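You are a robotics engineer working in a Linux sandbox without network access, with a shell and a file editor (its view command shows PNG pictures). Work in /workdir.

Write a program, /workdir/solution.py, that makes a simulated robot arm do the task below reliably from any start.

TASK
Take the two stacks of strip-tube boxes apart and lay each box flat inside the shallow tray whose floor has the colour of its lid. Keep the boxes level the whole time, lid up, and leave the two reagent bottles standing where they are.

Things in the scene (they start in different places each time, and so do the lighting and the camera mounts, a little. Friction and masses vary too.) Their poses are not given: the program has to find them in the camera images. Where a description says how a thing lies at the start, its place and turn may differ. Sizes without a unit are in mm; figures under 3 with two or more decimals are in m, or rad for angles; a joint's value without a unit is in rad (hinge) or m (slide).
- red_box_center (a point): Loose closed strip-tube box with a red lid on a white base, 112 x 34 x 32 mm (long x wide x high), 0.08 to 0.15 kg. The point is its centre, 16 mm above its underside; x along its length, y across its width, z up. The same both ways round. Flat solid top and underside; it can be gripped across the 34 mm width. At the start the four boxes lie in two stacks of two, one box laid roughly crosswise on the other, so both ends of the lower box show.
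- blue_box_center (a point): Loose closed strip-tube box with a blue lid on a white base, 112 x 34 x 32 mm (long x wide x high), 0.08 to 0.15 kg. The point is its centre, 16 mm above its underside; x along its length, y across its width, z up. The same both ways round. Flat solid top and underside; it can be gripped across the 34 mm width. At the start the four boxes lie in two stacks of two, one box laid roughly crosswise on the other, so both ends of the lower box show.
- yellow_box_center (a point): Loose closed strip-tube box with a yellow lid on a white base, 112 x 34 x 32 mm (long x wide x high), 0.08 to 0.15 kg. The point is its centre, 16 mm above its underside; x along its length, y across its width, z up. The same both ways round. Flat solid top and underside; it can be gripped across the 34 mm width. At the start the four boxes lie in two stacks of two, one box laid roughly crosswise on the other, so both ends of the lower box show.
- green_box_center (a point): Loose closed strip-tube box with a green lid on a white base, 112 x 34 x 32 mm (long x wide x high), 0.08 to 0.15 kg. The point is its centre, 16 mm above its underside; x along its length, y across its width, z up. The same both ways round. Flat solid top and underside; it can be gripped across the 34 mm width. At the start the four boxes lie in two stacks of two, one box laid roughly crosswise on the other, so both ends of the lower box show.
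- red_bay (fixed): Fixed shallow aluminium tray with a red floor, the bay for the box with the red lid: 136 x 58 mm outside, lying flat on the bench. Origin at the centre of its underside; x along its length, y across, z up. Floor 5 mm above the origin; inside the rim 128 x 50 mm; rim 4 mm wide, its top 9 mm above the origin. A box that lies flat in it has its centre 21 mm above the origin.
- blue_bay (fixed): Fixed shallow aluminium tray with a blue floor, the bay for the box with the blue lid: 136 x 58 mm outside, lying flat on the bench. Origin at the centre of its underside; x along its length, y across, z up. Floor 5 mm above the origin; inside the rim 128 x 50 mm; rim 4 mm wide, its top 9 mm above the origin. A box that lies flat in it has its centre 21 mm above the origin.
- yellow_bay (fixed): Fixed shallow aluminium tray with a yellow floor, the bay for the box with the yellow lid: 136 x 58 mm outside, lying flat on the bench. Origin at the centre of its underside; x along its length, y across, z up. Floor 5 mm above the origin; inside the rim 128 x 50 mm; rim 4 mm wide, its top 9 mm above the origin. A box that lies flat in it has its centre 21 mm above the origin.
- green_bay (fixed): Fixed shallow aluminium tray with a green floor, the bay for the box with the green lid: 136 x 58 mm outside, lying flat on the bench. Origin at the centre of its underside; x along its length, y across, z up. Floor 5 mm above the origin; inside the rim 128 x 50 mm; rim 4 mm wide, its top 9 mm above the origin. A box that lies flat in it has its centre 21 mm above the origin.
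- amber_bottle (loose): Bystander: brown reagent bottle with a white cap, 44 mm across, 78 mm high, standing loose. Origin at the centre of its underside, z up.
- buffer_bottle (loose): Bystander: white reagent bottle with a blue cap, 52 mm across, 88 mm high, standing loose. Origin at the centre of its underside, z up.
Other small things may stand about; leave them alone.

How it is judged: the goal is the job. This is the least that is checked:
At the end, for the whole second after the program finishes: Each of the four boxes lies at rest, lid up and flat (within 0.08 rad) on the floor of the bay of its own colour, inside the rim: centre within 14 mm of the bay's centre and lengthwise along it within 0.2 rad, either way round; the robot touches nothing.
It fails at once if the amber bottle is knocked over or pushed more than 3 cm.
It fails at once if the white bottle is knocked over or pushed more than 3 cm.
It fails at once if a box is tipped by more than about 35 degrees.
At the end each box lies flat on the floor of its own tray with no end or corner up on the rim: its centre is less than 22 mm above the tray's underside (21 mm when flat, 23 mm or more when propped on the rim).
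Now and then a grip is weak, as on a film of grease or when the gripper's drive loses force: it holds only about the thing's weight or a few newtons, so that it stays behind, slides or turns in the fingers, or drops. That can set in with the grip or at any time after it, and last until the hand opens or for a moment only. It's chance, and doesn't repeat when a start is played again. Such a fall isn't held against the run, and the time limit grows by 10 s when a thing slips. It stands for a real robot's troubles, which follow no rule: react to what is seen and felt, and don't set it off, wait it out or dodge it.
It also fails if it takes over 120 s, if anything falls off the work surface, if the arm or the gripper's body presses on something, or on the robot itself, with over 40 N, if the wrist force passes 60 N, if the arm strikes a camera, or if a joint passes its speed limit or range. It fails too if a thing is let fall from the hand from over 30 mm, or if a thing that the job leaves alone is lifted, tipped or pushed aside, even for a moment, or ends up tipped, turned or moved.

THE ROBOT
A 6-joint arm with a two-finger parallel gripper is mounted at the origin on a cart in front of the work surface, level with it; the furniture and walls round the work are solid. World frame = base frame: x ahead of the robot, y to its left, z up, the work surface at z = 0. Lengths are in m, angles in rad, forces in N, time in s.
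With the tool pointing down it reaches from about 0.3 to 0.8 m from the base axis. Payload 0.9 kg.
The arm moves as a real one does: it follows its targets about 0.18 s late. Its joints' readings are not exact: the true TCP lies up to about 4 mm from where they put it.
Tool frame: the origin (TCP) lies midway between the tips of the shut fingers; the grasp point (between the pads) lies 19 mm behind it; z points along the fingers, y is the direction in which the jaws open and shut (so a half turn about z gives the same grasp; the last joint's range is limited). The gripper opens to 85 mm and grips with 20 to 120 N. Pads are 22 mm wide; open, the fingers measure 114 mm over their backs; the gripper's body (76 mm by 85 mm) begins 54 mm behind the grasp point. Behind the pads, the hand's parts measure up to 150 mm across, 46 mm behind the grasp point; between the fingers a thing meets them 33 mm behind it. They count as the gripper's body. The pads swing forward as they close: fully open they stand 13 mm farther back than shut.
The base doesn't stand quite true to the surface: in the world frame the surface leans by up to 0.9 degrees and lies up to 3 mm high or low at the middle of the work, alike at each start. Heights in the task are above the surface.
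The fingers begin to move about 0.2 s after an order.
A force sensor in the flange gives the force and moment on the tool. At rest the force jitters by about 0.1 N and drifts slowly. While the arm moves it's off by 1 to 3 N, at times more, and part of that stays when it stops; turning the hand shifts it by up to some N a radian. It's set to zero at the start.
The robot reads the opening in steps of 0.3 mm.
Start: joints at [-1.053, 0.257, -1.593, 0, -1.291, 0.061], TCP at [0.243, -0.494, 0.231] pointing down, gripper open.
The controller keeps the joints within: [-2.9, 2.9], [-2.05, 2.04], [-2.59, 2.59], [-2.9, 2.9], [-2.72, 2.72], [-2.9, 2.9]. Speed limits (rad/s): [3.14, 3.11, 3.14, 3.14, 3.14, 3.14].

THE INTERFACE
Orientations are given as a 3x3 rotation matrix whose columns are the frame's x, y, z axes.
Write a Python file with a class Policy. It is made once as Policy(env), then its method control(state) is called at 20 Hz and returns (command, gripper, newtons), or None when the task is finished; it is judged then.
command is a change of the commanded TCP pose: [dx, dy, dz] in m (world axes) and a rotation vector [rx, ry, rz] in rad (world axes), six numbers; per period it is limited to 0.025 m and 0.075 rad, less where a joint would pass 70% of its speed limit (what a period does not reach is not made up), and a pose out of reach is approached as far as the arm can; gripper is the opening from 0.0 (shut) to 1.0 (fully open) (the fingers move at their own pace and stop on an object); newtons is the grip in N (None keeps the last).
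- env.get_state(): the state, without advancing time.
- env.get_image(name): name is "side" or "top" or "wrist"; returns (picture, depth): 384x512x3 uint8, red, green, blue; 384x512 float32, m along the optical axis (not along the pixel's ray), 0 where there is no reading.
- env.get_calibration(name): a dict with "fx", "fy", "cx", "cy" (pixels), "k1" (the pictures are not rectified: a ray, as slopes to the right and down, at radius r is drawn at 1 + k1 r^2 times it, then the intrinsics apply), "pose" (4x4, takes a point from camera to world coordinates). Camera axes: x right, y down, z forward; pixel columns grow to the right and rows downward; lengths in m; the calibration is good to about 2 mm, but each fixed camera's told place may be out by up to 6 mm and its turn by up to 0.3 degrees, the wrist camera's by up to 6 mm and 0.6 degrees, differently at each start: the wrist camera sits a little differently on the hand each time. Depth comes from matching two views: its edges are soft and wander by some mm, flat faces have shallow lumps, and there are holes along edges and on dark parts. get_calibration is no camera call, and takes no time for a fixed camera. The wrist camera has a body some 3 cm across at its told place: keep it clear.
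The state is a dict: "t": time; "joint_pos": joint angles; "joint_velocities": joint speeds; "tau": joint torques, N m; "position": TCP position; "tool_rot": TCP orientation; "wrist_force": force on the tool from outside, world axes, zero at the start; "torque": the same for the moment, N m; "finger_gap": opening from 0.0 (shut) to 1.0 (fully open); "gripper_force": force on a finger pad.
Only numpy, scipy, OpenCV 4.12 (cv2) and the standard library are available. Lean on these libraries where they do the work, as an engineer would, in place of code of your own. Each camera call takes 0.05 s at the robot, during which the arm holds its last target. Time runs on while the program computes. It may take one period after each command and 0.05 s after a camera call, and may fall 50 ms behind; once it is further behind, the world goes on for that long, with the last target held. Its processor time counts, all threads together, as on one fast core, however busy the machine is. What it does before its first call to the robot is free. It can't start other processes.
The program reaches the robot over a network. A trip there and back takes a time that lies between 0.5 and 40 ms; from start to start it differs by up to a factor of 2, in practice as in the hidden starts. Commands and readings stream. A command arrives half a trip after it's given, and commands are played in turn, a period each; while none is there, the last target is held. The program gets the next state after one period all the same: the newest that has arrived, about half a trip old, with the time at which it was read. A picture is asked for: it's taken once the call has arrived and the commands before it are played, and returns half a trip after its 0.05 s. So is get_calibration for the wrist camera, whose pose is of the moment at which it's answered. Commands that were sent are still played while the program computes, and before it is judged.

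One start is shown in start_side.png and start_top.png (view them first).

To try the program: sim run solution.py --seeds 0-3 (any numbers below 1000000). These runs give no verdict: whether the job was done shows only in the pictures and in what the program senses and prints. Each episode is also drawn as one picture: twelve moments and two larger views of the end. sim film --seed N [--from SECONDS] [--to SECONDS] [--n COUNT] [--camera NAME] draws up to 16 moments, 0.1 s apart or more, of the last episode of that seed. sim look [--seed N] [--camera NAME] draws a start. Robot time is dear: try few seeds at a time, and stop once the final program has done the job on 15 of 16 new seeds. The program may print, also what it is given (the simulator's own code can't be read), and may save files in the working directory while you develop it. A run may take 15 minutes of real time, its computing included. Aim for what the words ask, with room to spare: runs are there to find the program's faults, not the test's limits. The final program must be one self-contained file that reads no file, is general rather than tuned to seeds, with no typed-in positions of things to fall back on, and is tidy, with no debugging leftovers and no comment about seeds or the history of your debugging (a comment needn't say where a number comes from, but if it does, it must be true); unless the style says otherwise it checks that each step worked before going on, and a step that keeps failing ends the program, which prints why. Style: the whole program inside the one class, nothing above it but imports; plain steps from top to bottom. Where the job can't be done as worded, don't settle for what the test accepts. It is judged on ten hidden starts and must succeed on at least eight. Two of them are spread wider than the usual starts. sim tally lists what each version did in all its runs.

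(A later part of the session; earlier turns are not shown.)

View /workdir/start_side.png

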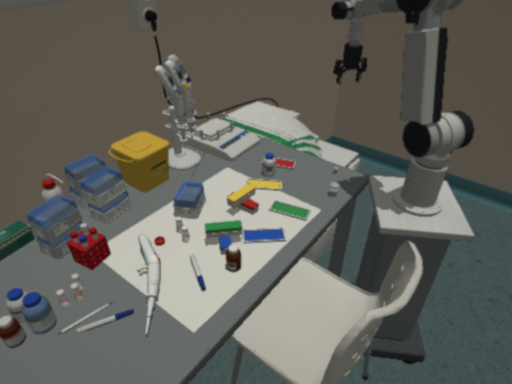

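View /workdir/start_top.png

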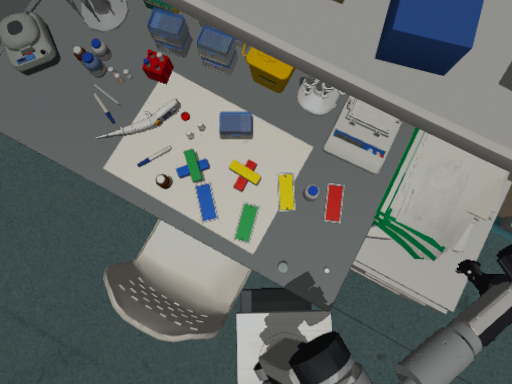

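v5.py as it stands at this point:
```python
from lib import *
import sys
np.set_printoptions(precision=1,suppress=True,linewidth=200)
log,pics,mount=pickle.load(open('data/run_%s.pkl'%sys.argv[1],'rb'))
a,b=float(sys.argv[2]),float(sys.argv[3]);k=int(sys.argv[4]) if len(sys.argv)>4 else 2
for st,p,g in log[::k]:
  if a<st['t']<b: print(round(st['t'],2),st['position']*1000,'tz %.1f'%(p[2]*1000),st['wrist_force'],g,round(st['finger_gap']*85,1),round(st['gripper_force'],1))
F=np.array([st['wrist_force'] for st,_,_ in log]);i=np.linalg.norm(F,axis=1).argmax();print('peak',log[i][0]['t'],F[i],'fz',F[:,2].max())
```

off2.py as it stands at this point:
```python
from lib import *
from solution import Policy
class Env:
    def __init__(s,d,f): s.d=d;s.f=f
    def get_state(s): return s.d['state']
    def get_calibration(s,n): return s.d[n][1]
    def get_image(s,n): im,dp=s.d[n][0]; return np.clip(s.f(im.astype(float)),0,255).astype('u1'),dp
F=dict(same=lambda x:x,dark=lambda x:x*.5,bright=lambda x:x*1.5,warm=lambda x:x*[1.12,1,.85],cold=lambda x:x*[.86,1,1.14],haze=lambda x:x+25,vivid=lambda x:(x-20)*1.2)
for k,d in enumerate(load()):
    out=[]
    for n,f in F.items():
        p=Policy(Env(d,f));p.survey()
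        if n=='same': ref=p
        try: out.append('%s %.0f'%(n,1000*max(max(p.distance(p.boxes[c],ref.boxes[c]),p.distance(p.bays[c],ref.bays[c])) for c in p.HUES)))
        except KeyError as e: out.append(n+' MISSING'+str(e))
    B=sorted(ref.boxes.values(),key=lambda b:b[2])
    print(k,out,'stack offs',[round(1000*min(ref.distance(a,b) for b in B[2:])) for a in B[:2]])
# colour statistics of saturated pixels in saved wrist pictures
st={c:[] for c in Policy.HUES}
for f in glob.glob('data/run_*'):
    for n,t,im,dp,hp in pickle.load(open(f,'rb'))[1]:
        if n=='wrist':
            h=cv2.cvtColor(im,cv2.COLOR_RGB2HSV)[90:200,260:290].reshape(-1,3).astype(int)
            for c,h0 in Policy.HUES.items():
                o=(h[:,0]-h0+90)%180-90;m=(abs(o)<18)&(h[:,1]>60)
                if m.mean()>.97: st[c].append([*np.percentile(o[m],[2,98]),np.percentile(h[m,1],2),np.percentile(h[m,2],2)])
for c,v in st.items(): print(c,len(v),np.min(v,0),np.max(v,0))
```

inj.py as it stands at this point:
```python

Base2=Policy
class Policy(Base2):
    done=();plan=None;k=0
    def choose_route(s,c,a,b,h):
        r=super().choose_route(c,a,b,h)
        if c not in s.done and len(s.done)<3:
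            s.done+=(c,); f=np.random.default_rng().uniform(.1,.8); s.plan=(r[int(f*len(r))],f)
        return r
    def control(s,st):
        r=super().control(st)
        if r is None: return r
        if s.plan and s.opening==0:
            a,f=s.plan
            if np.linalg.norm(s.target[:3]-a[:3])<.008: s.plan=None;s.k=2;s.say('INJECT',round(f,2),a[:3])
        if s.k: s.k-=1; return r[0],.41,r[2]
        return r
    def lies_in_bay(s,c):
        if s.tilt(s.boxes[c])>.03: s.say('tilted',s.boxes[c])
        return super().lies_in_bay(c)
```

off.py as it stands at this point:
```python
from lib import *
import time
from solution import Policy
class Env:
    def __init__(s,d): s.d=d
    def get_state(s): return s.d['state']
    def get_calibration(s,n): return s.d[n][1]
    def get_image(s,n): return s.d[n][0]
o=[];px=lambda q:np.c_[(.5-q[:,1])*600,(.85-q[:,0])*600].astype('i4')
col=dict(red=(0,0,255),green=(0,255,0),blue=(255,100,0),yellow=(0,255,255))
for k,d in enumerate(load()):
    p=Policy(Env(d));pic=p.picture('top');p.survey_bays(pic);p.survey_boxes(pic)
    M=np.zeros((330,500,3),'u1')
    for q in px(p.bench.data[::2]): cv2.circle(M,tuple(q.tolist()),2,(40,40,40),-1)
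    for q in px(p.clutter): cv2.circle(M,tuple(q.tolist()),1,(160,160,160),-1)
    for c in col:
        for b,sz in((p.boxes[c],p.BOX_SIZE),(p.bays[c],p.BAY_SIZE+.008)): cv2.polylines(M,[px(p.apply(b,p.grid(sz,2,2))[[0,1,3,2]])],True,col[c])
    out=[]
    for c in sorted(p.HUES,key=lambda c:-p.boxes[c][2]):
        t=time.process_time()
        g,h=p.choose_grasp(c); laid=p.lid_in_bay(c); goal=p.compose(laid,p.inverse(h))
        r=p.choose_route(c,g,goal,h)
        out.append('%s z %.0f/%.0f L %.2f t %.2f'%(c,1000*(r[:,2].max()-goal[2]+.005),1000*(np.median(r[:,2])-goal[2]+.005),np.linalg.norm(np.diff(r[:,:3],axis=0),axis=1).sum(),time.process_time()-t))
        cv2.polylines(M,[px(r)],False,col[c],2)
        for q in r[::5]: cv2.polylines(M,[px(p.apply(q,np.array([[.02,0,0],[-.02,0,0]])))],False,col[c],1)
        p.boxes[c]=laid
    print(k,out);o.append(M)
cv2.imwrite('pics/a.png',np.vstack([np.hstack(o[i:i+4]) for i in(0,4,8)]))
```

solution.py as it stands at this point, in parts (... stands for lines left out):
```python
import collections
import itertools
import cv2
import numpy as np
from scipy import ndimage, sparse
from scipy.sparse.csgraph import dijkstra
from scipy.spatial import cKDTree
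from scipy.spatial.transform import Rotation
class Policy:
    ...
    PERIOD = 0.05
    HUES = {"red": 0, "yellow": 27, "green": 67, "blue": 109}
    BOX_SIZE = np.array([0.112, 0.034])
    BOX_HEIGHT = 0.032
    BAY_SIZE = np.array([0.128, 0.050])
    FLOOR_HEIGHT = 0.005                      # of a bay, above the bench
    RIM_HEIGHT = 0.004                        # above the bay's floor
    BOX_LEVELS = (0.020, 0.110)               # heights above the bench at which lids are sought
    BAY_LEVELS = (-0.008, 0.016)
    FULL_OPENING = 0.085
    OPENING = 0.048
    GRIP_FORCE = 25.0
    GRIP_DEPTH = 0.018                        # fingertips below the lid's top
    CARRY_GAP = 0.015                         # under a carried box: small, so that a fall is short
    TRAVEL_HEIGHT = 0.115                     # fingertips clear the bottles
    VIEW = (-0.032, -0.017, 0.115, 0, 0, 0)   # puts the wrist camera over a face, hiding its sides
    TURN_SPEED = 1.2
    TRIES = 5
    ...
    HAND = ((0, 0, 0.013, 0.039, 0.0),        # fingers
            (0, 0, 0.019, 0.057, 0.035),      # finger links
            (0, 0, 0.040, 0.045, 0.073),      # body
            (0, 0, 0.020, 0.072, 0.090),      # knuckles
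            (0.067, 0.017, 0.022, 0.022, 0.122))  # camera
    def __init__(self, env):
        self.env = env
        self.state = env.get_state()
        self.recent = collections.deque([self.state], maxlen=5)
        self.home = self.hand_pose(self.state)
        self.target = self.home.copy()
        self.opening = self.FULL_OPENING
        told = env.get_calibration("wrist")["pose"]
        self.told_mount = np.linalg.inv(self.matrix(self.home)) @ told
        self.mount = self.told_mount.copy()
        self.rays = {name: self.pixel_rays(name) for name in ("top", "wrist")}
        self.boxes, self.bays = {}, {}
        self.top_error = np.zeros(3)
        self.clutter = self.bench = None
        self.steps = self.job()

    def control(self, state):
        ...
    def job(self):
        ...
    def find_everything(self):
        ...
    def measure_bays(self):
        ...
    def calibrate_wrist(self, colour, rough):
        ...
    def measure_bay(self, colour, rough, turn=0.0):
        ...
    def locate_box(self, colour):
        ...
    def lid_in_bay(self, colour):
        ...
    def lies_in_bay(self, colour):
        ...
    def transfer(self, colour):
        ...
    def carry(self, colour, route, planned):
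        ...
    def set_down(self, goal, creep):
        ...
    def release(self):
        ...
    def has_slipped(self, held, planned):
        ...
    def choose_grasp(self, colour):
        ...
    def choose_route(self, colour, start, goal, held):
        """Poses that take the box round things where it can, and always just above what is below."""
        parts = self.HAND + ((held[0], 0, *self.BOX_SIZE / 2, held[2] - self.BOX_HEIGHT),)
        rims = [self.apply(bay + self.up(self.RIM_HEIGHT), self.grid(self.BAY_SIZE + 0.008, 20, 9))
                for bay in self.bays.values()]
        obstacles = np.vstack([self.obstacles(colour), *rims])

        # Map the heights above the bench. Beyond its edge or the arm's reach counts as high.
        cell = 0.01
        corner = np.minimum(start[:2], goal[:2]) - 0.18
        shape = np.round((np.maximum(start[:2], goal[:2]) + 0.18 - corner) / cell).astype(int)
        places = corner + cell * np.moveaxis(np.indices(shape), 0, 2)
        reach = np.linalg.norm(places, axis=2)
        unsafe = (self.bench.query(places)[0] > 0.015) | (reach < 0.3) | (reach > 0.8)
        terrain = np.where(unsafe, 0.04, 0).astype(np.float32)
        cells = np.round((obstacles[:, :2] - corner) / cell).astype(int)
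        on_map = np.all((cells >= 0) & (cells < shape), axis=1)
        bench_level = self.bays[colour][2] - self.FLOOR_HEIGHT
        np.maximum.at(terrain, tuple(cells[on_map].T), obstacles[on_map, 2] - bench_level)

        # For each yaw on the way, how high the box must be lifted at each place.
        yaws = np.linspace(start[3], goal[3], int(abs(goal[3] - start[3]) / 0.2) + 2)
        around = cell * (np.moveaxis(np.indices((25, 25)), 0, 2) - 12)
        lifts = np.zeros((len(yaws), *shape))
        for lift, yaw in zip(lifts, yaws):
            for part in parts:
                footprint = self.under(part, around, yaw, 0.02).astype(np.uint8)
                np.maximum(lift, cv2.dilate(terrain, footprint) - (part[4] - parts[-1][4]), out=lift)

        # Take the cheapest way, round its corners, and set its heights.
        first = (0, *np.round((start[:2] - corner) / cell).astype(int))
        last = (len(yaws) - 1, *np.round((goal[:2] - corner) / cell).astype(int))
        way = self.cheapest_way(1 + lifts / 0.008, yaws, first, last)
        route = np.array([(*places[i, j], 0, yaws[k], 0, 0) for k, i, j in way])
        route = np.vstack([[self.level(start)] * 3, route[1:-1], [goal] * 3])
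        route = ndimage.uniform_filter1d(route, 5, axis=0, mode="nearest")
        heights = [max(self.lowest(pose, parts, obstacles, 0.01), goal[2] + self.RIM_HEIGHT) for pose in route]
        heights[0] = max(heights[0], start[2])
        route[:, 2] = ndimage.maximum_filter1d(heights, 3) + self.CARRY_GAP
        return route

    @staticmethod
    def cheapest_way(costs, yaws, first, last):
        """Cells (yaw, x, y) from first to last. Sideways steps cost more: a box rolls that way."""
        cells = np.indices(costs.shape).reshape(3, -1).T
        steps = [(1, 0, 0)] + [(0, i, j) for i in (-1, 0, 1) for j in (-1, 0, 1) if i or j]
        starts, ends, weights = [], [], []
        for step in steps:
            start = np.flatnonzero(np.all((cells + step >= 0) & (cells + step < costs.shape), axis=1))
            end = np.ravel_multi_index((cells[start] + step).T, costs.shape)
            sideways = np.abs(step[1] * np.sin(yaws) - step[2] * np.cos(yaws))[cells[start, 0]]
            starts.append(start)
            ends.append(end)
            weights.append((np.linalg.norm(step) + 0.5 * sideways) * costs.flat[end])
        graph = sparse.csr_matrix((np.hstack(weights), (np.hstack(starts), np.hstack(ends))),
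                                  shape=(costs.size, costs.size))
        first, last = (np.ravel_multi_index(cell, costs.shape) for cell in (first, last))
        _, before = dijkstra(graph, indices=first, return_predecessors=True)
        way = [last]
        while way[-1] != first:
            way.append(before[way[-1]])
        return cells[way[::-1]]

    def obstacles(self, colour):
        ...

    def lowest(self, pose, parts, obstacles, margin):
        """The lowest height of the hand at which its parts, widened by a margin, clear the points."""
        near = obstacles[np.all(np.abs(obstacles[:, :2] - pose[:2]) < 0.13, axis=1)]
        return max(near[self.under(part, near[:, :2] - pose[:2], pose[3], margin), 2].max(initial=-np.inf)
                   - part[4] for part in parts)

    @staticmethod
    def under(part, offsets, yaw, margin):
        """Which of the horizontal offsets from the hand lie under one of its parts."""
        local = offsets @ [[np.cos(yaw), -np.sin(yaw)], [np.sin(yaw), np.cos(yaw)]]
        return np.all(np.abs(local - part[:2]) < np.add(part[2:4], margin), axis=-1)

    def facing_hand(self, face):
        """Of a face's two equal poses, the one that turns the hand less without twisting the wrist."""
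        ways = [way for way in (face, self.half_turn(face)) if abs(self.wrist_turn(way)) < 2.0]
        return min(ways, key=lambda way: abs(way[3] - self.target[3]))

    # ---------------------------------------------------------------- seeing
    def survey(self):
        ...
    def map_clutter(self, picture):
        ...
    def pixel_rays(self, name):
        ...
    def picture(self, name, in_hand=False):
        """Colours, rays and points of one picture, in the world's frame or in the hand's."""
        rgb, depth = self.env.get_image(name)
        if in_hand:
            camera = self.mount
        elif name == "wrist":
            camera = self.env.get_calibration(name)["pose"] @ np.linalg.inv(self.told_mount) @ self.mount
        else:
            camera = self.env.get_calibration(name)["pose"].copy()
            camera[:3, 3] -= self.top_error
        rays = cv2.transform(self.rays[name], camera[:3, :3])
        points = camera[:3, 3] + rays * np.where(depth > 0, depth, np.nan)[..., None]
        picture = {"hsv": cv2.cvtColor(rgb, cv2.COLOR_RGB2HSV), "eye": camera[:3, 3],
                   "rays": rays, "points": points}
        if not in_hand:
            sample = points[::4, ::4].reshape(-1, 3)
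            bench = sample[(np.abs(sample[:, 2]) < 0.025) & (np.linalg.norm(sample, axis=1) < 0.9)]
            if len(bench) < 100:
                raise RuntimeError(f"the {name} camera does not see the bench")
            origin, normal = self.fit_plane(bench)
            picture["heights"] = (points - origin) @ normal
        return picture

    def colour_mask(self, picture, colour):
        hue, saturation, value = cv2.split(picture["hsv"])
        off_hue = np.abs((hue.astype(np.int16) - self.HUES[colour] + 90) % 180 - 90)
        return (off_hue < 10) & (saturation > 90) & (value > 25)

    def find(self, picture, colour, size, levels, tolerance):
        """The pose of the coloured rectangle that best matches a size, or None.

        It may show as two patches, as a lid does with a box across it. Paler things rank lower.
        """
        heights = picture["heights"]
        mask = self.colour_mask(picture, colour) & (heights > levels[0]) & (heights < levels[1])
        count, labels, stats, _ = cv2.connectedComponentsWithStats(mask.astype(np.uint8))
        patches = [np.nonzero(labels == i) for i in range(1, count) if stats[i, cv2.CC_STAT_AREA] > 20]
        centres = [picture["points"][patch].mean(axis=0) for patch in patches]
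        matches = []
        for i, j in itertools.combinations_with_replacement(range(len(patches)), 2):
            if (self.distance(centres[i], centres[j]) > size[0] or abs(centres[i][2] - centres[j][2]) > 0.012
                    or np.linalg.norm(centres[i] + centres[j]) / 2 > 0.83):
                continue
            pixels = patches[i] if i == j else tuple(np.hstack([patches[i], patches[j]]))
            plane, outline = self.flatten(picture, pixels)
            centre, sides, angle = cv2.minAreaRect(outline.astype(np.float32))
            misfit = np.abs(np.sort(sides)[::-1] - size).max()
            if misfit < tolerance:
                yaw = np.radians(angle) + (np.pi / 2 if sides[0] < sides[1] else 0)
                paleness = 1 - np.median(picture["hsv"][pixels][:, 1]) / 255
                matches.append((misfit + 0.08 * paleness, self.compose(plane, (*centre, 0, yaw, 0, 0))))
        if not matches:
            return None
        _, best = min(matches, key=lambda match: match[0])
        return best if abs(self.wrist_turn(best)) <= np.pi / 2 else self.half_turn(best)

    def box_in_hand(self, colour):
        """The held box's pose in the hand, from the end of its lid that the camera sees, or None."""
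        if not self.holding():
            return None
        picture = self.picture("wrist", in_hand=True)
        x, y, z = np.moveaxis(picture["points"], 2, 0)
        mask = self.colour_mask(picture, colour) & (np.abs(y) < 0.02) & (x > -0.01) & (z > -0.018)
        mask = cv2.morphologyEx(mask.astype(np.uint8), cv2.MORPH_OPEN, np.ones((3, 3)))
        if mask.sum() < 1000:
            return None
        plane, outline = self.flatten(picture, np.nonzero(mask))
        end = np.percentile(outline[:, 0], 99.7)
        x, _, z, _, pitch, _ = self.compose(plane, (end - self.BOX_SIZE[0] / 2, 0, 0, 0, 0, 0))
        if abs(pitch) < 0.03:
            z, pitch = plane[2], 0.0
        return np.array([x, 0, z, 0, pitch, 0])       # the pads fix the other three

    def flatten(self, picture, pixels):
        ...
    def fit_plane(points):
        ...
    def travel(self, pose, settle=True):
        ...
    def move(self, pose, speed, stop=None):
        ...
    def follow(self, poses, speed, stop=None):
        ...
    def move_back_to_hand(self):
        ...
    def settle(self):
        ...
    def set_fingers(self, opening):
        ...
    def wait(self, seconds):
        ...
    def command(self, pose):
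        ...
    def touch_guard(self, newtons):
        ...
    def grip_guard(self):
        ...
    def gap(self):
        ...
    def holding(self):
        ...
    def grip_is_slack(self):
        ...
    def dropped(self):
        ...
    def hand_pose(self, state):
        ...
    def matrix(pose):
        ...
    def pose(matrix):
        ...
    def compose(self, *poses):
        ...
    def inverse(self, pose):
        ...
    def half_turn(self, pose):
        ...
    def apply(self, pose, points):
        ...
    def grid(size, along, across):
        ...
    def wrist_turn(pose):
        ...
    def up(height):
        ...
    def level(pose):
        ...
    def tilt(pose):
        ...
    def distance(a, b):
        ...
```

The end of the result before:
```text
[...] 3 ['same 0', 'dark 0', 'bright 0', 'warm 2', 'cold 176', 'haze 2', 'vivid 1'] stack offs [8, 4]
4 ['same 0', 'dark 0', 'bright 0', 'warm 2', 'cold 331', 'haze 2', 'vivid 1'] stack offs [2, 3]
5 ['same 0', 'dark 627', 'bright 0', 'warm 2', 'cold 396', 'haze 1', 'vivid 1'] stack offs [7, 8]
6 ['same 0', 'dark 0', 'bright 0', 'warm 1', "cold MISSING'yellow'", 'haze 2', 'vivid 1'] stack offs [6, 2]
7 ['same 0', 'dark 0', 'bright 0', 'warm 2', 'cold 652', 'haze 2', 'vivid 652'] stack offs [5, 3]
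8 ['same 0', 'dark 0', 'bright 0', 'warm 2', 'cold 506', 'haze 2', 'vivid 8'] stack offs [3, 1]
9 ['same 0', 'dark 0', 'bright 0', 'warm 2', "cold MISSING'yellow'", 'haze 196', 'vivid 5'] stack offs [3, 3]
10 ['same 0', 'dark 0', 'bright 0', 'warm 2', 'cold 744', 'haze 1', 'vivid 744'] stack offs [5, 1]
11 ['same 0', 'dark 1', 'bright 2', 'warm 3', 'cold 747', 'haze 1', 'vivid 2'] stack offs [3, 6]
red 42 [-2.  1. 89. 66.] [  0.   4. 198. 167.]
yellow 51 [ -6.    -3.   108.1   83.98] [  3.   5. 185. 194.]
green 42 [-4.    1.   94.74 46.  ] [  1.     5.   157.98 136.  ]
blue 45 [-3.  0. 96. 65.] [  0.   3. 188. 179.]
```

```bash
cd /workdir; cat > ed.py <<'E'
s=open('solution.py').read()
def rep(a,b):
    global s
    assert s.count(a)==1,(s.count(a),a)
    s=s.replace(a,b)
def span(a,b,new):
    global s
    i=s.index(a);j=s.index(b,i);s=s[:i]+new+s[j:]
span('        picture = {"hsv"',"    def colour_mask",'''        picture = {"eye": camera[:3, 3], "rays": rays, "points": points}
        if not in_hand:
            # Heights are taken from the bench, and colours are balanced so that it is grey.
            sample = points[::4, ::4]
            low = (np.abs(sample[..., 2]) < 0.025) & (np.linalg.norm(sample, axis=2) < 0.9)
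            if low.sum() < 100:
                raise RuntimeError(f"the {name} camera does not see the bench")
            origin, normal = self.fit_plane(sample[low])
            picture["heights"] = (points - origin) @ normal
            bench = rgb[::4, ::4][low] + 1.0
            tint = np.median(bench / bench.mean(axis=1, keepdims=True), axis=0)
            self.balance = tint.min() / tint
        picture["hsv"] = cv2.cvtColor(cv2.transform(rgb, np.diag(self.balance)), cv2.COLOR_RGB2HSV)
        return picture

''')
rep("        self.clutter = self.bench = None\n","        self.balance = np.ones(3)\n        self.clutter = self.bench = None\n")
rep("(off_hue < 10) & (saturation > 90)","(off_hue < 11) & (saturation > 70)")
rep("It may show as two patches, as a lid does with a box across it. Paler things rank lower.","It may show as two patches, as a lid does with a box across it. Patches that are pale\n        or not solid rank lower.")
span("            if misfit < tolerance:","        if not matches",'''            if misfit < tolerance:
                yaw = np.radians(angle) + (np.pi / 2 if sides[0] < sides[1] else 0)
                pale = max(0, 1 - np.median(picture["hsv"][pixels][:, 1]) / 150)
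                hollow = max(0, 1 - min(self.solidity(patches[k]) for k in (i, j)))
                matches.append((misfit + 0.06 * pale + 0.06 * hollow,
                                self.compose(plane, (*centre, 0, yaw, 0, 0))))
''')
rep('''    def box_in_hand(''','''    @staticmethod
    def solidity(pixels):
        """The share of its bounding rectangle that a patch fills."""
        _, (width, height), _ = cv2.minAreaRect(np.column_stack(pixels).astype(np.float32))
        return len(pixels[0]) / ((width + 1) * (height + 1))

    def box_in_hand(''')
open('solution.py','w').write(s)
E
python3 ed.py; python3 off2.py | head -12
cat > off3.py <<'E'
exec(open('off2.py').read().split("for k,d in")[0])
import solution,re,collections
src=open('solution.py').read().replace("        if not matches:","        self.M=matches\n        if not matches:")
ns={};exec(src,ns);P=ns['Policy']
for k,d in enumerate(load()):
  for n,f in F.items():
    p=P(Env(d,f));pic=p.picture('top')
    for c in p.HUES:
      for kind,sz,lv in(('box',p.BOX_SIZE,p.BOX_LEVELS),('bay',p.BAY_SIZE,p.BAY_LEVELS)):
        p.find(pic,c,sz,lv,.02);M=sorted(p.M,key=lambda m:m[0])
        if len(M)!=1 or M[0][0]>.022: print(k,n,c,kind,[(round(m[0]*1000),np.round(m[1][:3]*1000).tolist()) for m in M])
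E
python3 off3.py
```

```text
0 ['same 0', 'dark 2', 'bright 0', 'warm 0', 'cold 0', 'haze 1', 'vivid 2'] stack offs [0, 2]
1 ['same 0', 'dark 1', 'bright 1', 'warm 1', 'cold 1', 'haze 0', 'vivid 1'] stack offs [2, 10]
2 ['same 0', 'dark 1', 'bright 0', 'warm 1', 'cold 0', 'haze 0', 'vivid 1'] stack offs [2, 4]
3 ['same 0', 'dark 0', 'bright 0', 'warm 0', 'cold 0', 'haze 0', 'vivid 1'] stack offs [8, 4]
4 ['same 0', 'dark 0', 'bright 0', 'warm 0', 'cold 0', 'haze 2', 'vivid 1'] stack offs [2, 3]
5 ['same 0', 'dark 0', 'bright 0', 'warm 0', 'cold 0', 'haze 1', 'vivid 1'] stack offs [6, 9]
6 ['same 0', 'dark 0', 'bright 0', 'warm 0', 'cold 0', 'haze 1', 'vivid 1'] stack offs [5, 2]
7 ['same 0', 'dark 1', 'bright 0', 'warm 0', 'cold 0', 'haze 1', 'vivid 1'] stack offs [5, 4]
8 ['same 0', 'dark 1', 'bright 0', 'warm 1', 'cold 0', 'haze 0', 'vivid 1'] stack offs [3, 1]
9 ['same 0', 'dark 1', 'bright 1', 'warm 0', 'cold 0', 'haze 2', 'vivid 1'] stack offs [3, 3]
10 ['same 0', 'dark 0', 'bright 0', 'warm 0', 'cold 0', 'haze 0', 'vivid 0'] stack offs [6, 2]
11 ['same 0', 'dark 0', 'bright 1', 'warm 0', 'cold 1', 'haze 2', 'vivid 1'] stack offs [1, 7]
1 same green bay [(10, [533.0, 222.0, 7.0]), (58, [440.0, -397.0, 11.0])]
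1 dark green bay [(10, [532.0, 222.0, 7.0]), (58, [440.0, -397.0, 11.0])]
1 bright green bay [(11, [532.0, 223.0, 7.0]), (58, [440.0, -397.0, 11.0])]
1 warm green bay [(10, [533.0, 222.0, 7.0]), (58, [440.0, -397.0, 11.0])]
1 cold green bay [(10, [533.0, 222.0, 7.0]), (58, [440.0, -397.0, 11.0])]
1 haze green bay [(13, [533.0, 222.0, 7.0]), (59, [440.0, -397.0, 11.0])]
2 same green bay [(9, [513.0, -134.0, 6.0]), (60, [442.0, -387.0, 4.0])]
2 dark green bay [(9, [513.0, -134.0, 6.0]), (60, [442.0, -387.0, 4.0])]
2 bright green bay [(9, [513.0, -134.0, 6.0]), (60, [442.0, -387.0, 4.0])]
2 warm green bay [(9, [513.0, -134.0, 6.0]), (60, [442.0, -387.0, 4.0])]
2 cold green bay [(9, [513.0, -134.0, 6.0]), (60, [442.0, -387.0, 4.0])]
2 haze green bay [(10, [513.0, -134.0, 6.0]), (63, [443.0, -389.0, 4.0])]
2 vivid green bay [(9, [513.0, -134.0, 6.0]), (60, [442.0, -387.0, 4.0])]
3 same green bay [(8, [528.0, -238.0, 12.0]), (49, [440.0, -389.0, 11.0])]
3 dark green bay [(8, [528.0, -238.0, 12.0]), (49, [440.0, -389.0, 11.0])]
3 bright green bay [(8, [528.0, -238.0, 12.0]), (49, [440.0, -389.0, 11.0])]
3 warm green bay [(8, [528.0, -238.0, 12.0]), (49, [440.0, -389.0, 11.0])]
3 cold green bay [(8, [528.0, -238.0, 12.0]), (49, [440.0, -389.0, 11.0])]
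3 haze green bay [(8, [528.0, -238.0, 12.0]), (50, [440.0, -389.0, 11.0])]
3 vivid green bay [(8, [528.0, -238.0, 12.0]), (49, [440.0, -389.0, 11.0])]
4 same green bay [(6, [458.0, -60.0, 0.0]), (47, [432.0, -390.0, 3.0])]
4 dark green bay [(6, [458.0, -60.0, 0.0]), (47, [432.0, -390.0, 3.0])]
4 bright green bay [(6, [458.0, -60.0, 0.0]), (47, [432.0, -390.0, 3.0])]
4 warm green bay [(6, [458.0, -60.0, 0.0]), (47, [432.0, -390.0, 3.0])]
4 cold green bay [(6, [458.0, -60.0, 0.0]), (47, [432.0, -390.0, 3.0])]
4 haze green bay [(7, [458.0, -60.0, 0.0]), (48, [432.0, -391.0, 3.0])]
4 vivid green bay [(6, [458.0, -60.0, 0.0]), (45, [433.0, -390.0, 3.0])]
5 same green bay [(9, [446.0, 13.0, 7.0]), (46, [440.0, -377.0, 8.0])]
5 dark green bay [(9, [446.0, 13.0, 7.0]), (46, [440.0, -377.0, 8.0])]
5 bright green bay [(9, [446.0, 13.0, 7.0]), (46, [440.0, -377.0, 8.0])]
5 warm green bay [(9, [446.0, 13.0, 7.0]), (46, [440.0, -377.0, 8.0])]
5 cold green bay [(9, [446.0, 13.0, 7.0]), (53, [438.0, -383.0, 8.0])]
5 haze green bay [(14, [446.0, 13.0, 7.0]), (53, [438.0, -383.0, 8.0])]
5 vivid green bay [(8, [446.0, 13.0, 7.0]), (46, [440.0, -377.0, 8.0])]
6 same green bay [(9, [470.0, -199.0, 12.0]), (44, [440.0, -395.0, 10.0])]
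6 dark green bay [(8, [470.0, -199.0, 12.0]), (44, [441.0, -395.0, 11.0])]
6 bright green bay [(9, [470.0, -199.0, 12.0]), (44, [440.0, -395.0, 10.0])]
6 warm green bay [(9, [470.0, -199.0, 12.0]), (44, [440.0, -395.0, 10.0])]
6 cold green bay [(9, [470.0, -199.0, 12.0]), (44, [440.0, -395.0, 10.0])]
6 haze green box [(24, [618.0, 242.0, 66.0])]
6 haze green bay [(16, [470.0, -199.0, 12.0]), (50, [440.0, -395.0, 10.0])]
6 vivid green bay [(8, [470.0, -199.0, 12.0]), (43, [441.0, -395.0, 11.0])]
7 haze green bay [(9, [452.0, 259.0, 5.0]), (56, [443.0, -393.0, 8.0])]
8 same green bay [(9, [449.0, 121.0, 6.0]), (64, [448.0, -378.0, 8.0])]
8 dark green bay [(9, [449.0, 121.0, 6.0]), (64, [448.0, -378.0, 8.0])]
8 bright green bay [(9, [449.0, 121.0, 6.0]), (64, [448.0, -378.0, 8.0])]
8 warm green bay [(9, [449.0, 121.0, 6.0]), (64, [448.0, -378.0, 8.0])]
8 cold green bay [(9, [449.0, 121.0, 6.0]), (64, [448.0, -378.0, 8.0])]
8 haze green bay [(12, [449.0, 121.0, 6.0]), (62, [445.0, -386.0, 7.0])]
8 vivid green bay [(9, [449.0, 121.0, 6.0]), (64, [448.0, -378.0, 8.0])]
9 same green bay [(7, [489.0, -201.0, 9.0]), (60, [443.0, -380.0, 10.0])]
9 dark green bay [(9, [489.0, -202.0, 9.0]), (57, [446.0, -377.0, 10.0])]
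9 bright green bay [(9, [489.0, -202.0, 9.0]), (57, [446.0, -377.0, 10.0])]
9 warm green bay [(8, [489.0, -201.0, 9.0]), (57, [446.0, -377.0, 10.0])]
9 cold green bay [(8, [489.0, -201.0, 9.0]), (55, [438.0, -387.0, 8.0])]
9 haze green bay [(9, [489.0, -201.0, 9.0]), (55, [439.0, -392.0, 11.0])]
9 vivid green bay [(8, [489.0, -202.0, 9.0]), (57, [446.0, -377.0, 10.0])]
10 same green bay [(9, [528.0, 349.0, 2.0]), (52, [433.0, -388.0, 7.0])]
10 dark green bay [(9, [528.0, 349.0, 2.0]), (52, [433.0, -388.0, 7.0])]
10 bright green bay [(9, [528.0, 349.0, 2.0]), (52, [433.0, -388.0, 7.0])]
10 warm green bay [(9, [528.0, 349.0, 2.0]), (52, [433.0, -388.0, 7.0])]
10 cold green bay [(9, [528.0, 349.0, 2.0]), (52, [433.0, -388.0, 7.0])]
10 haze green bay [(10, [528.0, 350.0, 2.0]), (52, [432.0, -389.0, 6.0])]
10 haze blue box [(22, [689.0, -36.0, 33.0])]
10 vivid green bay [(10, [528.0, 350.0, 2.0]), (51, [433.0, -389.0, 7.0])]
11 same green bay [(17, [555.0, 349.0, 9.0]), (49, [437.0, -389.0, 10.0])]
11 dark green bay [(16, [555.0, 349.0, 9.0]), (49, [437.0, -389.0, 10.0])]
11 bright green bay [(18, [555.0, 349.0, 9.0]), (49, [437.0, -389.0, 10.0])]
11 warm green bay [(16, [555.0, 349.0, 9.0]), (49, [437.0, -389.0, 10.0])]
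11 cold green bay [(16, [555.0, 349.0, 9.0]), (49, [437.0, -389.0, 10.0])]
11 haze green bay [(27, [555.0, 349.0, 9.0]), (50, [437.0, -389.0, 10.0])]
11 vivid green bay [(10, [555.0, 349.0, 9.0]), (49, [437.0, -389.0, 10.0])]
```

```bash
cd /workdir; sed -e 's/f=np.random.default_rng().uniform(.1,.8)/f=.15 if not s.done[1:] else .06/; s/len(s.done)<3/len(s.done)<2/; s/s.k=2/s.k=3/; s/r\[0\],.41/r[0],.43/' inj.py > inj2.py; cat solution.py hook.py inj2.py > devinj.py; sim run devinj.py --seeds 10; awk 'length>110' solution.py; wc -l solution.py
```

```text
seed 10: ran (46.19 s, 0.53 s of it while the program computed)
  peaks (forces smoothed over 0.04 s; joint_speed as a share of its limit): {'wrist_N': 6.15, 'joint_speed': 0.38}
  printed:
       [4.8] mount err [-2.7553  4.3062]
       [11.5] grasp green [0.6983 0.0134 0.0475 0.9547 0.     0.    ] shift 0.0
       [15.3] held [ 0.6 16.9  0. ] gap 33.2 F 27 H 0.063
       [15.9] INJECT 0.15 [0.6786 0.0634 0.0622]
    green box dropped on the way
    green box is not below the hand: looking from above
    green box is not below the hand: looking from above
    green box is not below the hand: looking from above
    green box is not below the hand: looking from above
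    green box is not below the hand: looking from above
    Stopped: the green box is nowhere to be seen lid up
       log 15137181
seed 10 drawn, picture: /workdir/pics/film_33_10.png
1 run
        heights = [max(self.lowest(pose, parts, obstacles, 0.01), goal[2] + self.RIM_HEIGHT) for pose in route]
664 solution.py
```

```bash
cd /workdir; sim film --seed 10 --from 15.8 --to 17.3 --n 16 --camera wrist; python3 v5.py 15137181 15.8 17 1
```

View /workdir/pics/part_3_10.png

```text
picture: /workdir/pics/part_3_10.png
15.82 [695.1  26.8  64.3] tz 62.2 [ 3.2 -3.1 -1.1] 0.0 33.2 26.9
15.88 [692.6  32.   64. ] tz 62.2 [ 2.8 -3.3 -1.3] 0.0 33.2 26.9
15.93 [690.   37.6  63.7] tz 62.2 [ 3.1 -2.8 -1.3] 0.0 33.2 26.9
15.97 [687.5  43.4  63.6] tz 62.2 [ 0.8 -2.7 -0.1] 0.0 33.2 26.9
16.02 [685.   49.3  63.5] tz 62.2 [ 2.8 -2.7 -0.9] 0.0 33.2 26.9
16.07 [682.7  55.2  63.4] tz 62.2 [ 2.5 -2.8  0. ] 0.0 33.2 26.9
16.12 [680.7  61.2  63.4] tz 62.2 [ 1.8 -2.9 -0.5] 0.0 34.7 0.0
16.18 [679.1  67.4  63.5] tz 62.6 [ 1.8 -3.5 -0.3] 0.0 36.5 0.0
16.23 [677.7  73.1  63.5] tz 62.6 [ 2.1 -2.2  0.4] 0.0 36.5 0.0
16.27 [676.8  76.7  63.5] tz 62.6 [ 1.8 -1.5 -0. ] 0.0 35.3 0.0
16.32 [676.5  77.7  63.6] tz 62.6 [ 2.5 -2.2 -0.5] 0.0 28.2 0.0
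16.38 [676.6  77.8  63.6] tz 62.6 [ 3.5 -2.4  1.4] 0.0 20.8 0.8
16.43 [676.7  77.7  63.6] tz 62.6 [ 3.1 -2.4  0.5] 0.0 13.3 0.3
16.48 [676.7  77.7  63.6] tz 63.3 [ 2.9 -2.1  0.5] 0.0 5.9 0.4
16.52 [676.7  77.7  63.6] tz 64.5 [ 2.5 -2.3  0.1] 0.0 0.3 0.3
16.57 [676.7  77.6  63.6] tz 66.4 [ 2.8 -2.4  0. ] 0.0 0.0 0.2
16.62 [676.7  77.7  63.6] tz 68.9 [ 2.6 -2.1 -0.3] 0.0 0.0 0.2
16.68 [676.8  77.7  64.1] tz 71.4 [ 2.4 -2.  -0. ] 0.0 0.0 0.0
16.73 [676.4  77.6  65.1] tz 73.9 [ 2.4 -1.7  0.2] 0.0 0.0 0.0
16.77 [675.7  77.5  66.5] tz 75.8 [ 1.8 -2.3  0.1] 0.0 0.0 0.0
16.82 [675.   77.3  68.1] tz 77.0 [ 2.1 -2.7  0.3] 0.0 0.0 0.0
16.88 [674.5  77.   70. ] tz 77.6 [ 1.9 -1.7  0.1] 0.0 0.0 0.0
16.93 [674.7  76.8  72.1] tz 77.6 [ 2.4 -2.2  0. ] 0.048 0.0 0.0
16.98 [675.2  76.7  74.2] tz 77.6 [ 1.8 -3.   0.2] 0.048 0.0 0.0
peak 14.4917 [ 1.9 -1.8  6.8] fz 6.7511577110109116
```

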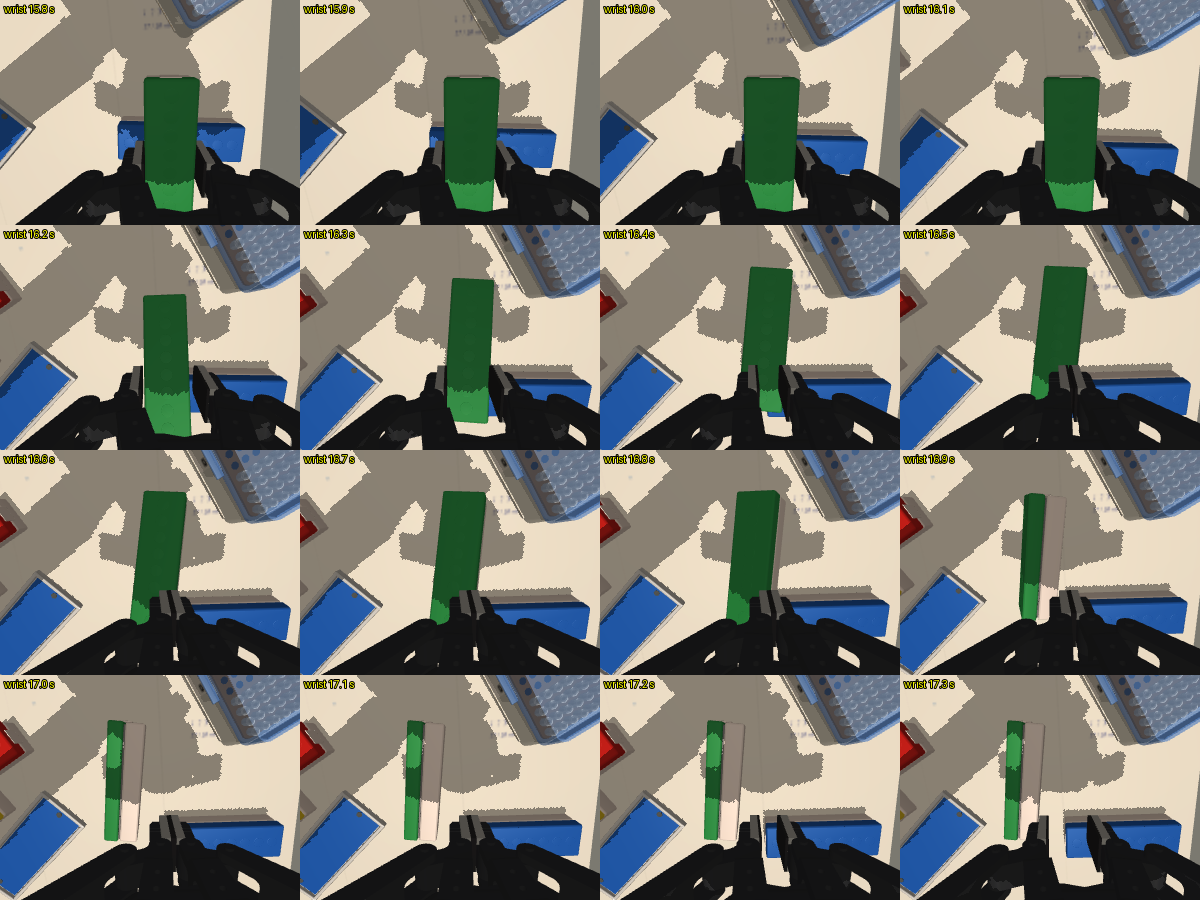

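```bash
cd /workdir; cat > ed.py <<'E'
s=open('solution.py').read()
def rep(a,b):
    global s
    assert s.count(a)==1,(s.count(a),a)
    s=s.replace(a,b)
rep("self.cheapest_way(1 + lifts / 0.008,","self.cheapest_way(lifts / 0.008,")
rep('''"""Cells (yaw, x, y) from first to last. Sideways steps cost more: a box rolls that way."""''','''"""Cells (yaw, x, y) from first to last.

        Sideways steps and turns are dear where the cost is high: a box that falls off an edge
        lengthwise comes to lean on it, but one that falls off sideways rolls over.
        """''')
rep('''            weights.append((np.linalg.norm(step) + 0.5 * sideways) * costs.flat[end])
''','''            cost = costs.flat[end]
            weights.append(np.linalg.norm(step) * (1 + cost) + (sideways + step[0]) * (0.5 + 0.8 * cost ** 2))
''')
rep('''        heights = [max(self.lowest(pose, parts, obstacles, 0.01), goal[2] + self.RIM_HEIGHT) for pose in route]
''','''        over_rims = goal[2] + self.RIM_HEIGHT
        heights = [max(self.lowest(pose, parts, obstacles, 0.01), over_rims) for pose in route]
''')
open('solution.py','w').write(s)
E
python3 ed.py; sed -i "s/pic=p.picture('top');p.survey_bays(pic);p.survey_boxes(pic)/p.survey()/" off.py; OMP_NUM_THREADS=1 python3 off.py
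```

View /workdir/pics/a.png

```text
0 ['green z 52/25 L 0.36 t 0.06', 'yellow z 46/24 L 0.38 t 0.06', 'red z 24/24 L 0.24 t 0.03', 'blue z 24/24 L 0.12 t 0.02']
1 ['yellow z 50/24 L 0.33 t 0.03', 'green z 49/49 L 0.16 t 0.02', 'red z 24/24 L 0.17 t 0.03', 'blue z 24/24 L 0.44 t 0.05']
2 ['green z 48/24 L 0.18 t 0.04', 'yellow z 49/48 L 0.23 t 0.03', 'blue z 24/24 L 0.18 t 0.02', 'red z 24/24 L 0.66 t 0.06']
3 ['green z 47/24 L 0.39 t 0.07', 'yellow z 49/24 L 0.17 t 0.03', 'red z 24/24 L 0.29 t 0.03', 'blue z 24/24 L 0.13 t 0.02']
4 ['yellow z 50/48 L 0.27 t 0.05', 'green z 46/24 L 0.30 t 0.05', 'red z 24/24 L 0.36 t 0.04', 'blue z 24/24 L 0.20 t 0.02']
5 ['yellow z 49/25 L 0.44 t 0.06', 'green z 45/24 L 0.38 t 0.05', 'blue z 24/24 L 0.17 t 0.03', 'red z 24/24 L 0.18 t 0.02']
6 ['yellow z 50/26 L 0.47 t 0.04', 'green z 43/24 L 0.59 t 0.06', 'blue z 24/24 L 0.14 t 0.02', 'red z 24/24 L 0.15 t 0.02']
7 ['yellow z 46/24 L 0.23 t 0.04', 'green z 51/51 L 0.21 t 0.04', 'red z 24/24 L 0.15 t 0.02', 'blue z 24/24 L 0.22 t 0.02']
8 ['yellow z 51/26 L 0.48 t 0.05', 'green z 48/24 L 0.39 t 0.04', 'blue z 24/24 L 0.27 t 0.03', 'red z 24/24 L 0.41 t 0.05']
9 ['yellow z 50/24 L 0.46 t 0.04', 'green z 46/24 L 0.52 t 0.07', 'red z 24/24 L 0.16 t 0.04', 'blue z 50/24 L 0.53 t 0.04']
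10 ['yellow z 49/48 L 0.28 t 0.04', 'green z 50/24 L 0.35 t 0.03', 'blue z 24/24 L 0.34 t 0.05', 'red z 24/24 L 0.18 t 0.03']
11 ['green z 50/24 L 0.63 t 0.05', 'yellow z 46/24 L 0.40 t 0.05', 'blue z 24/24 L 0.23 t 0.03', 'red z 24/24 L 0.48 t 0.04']
```

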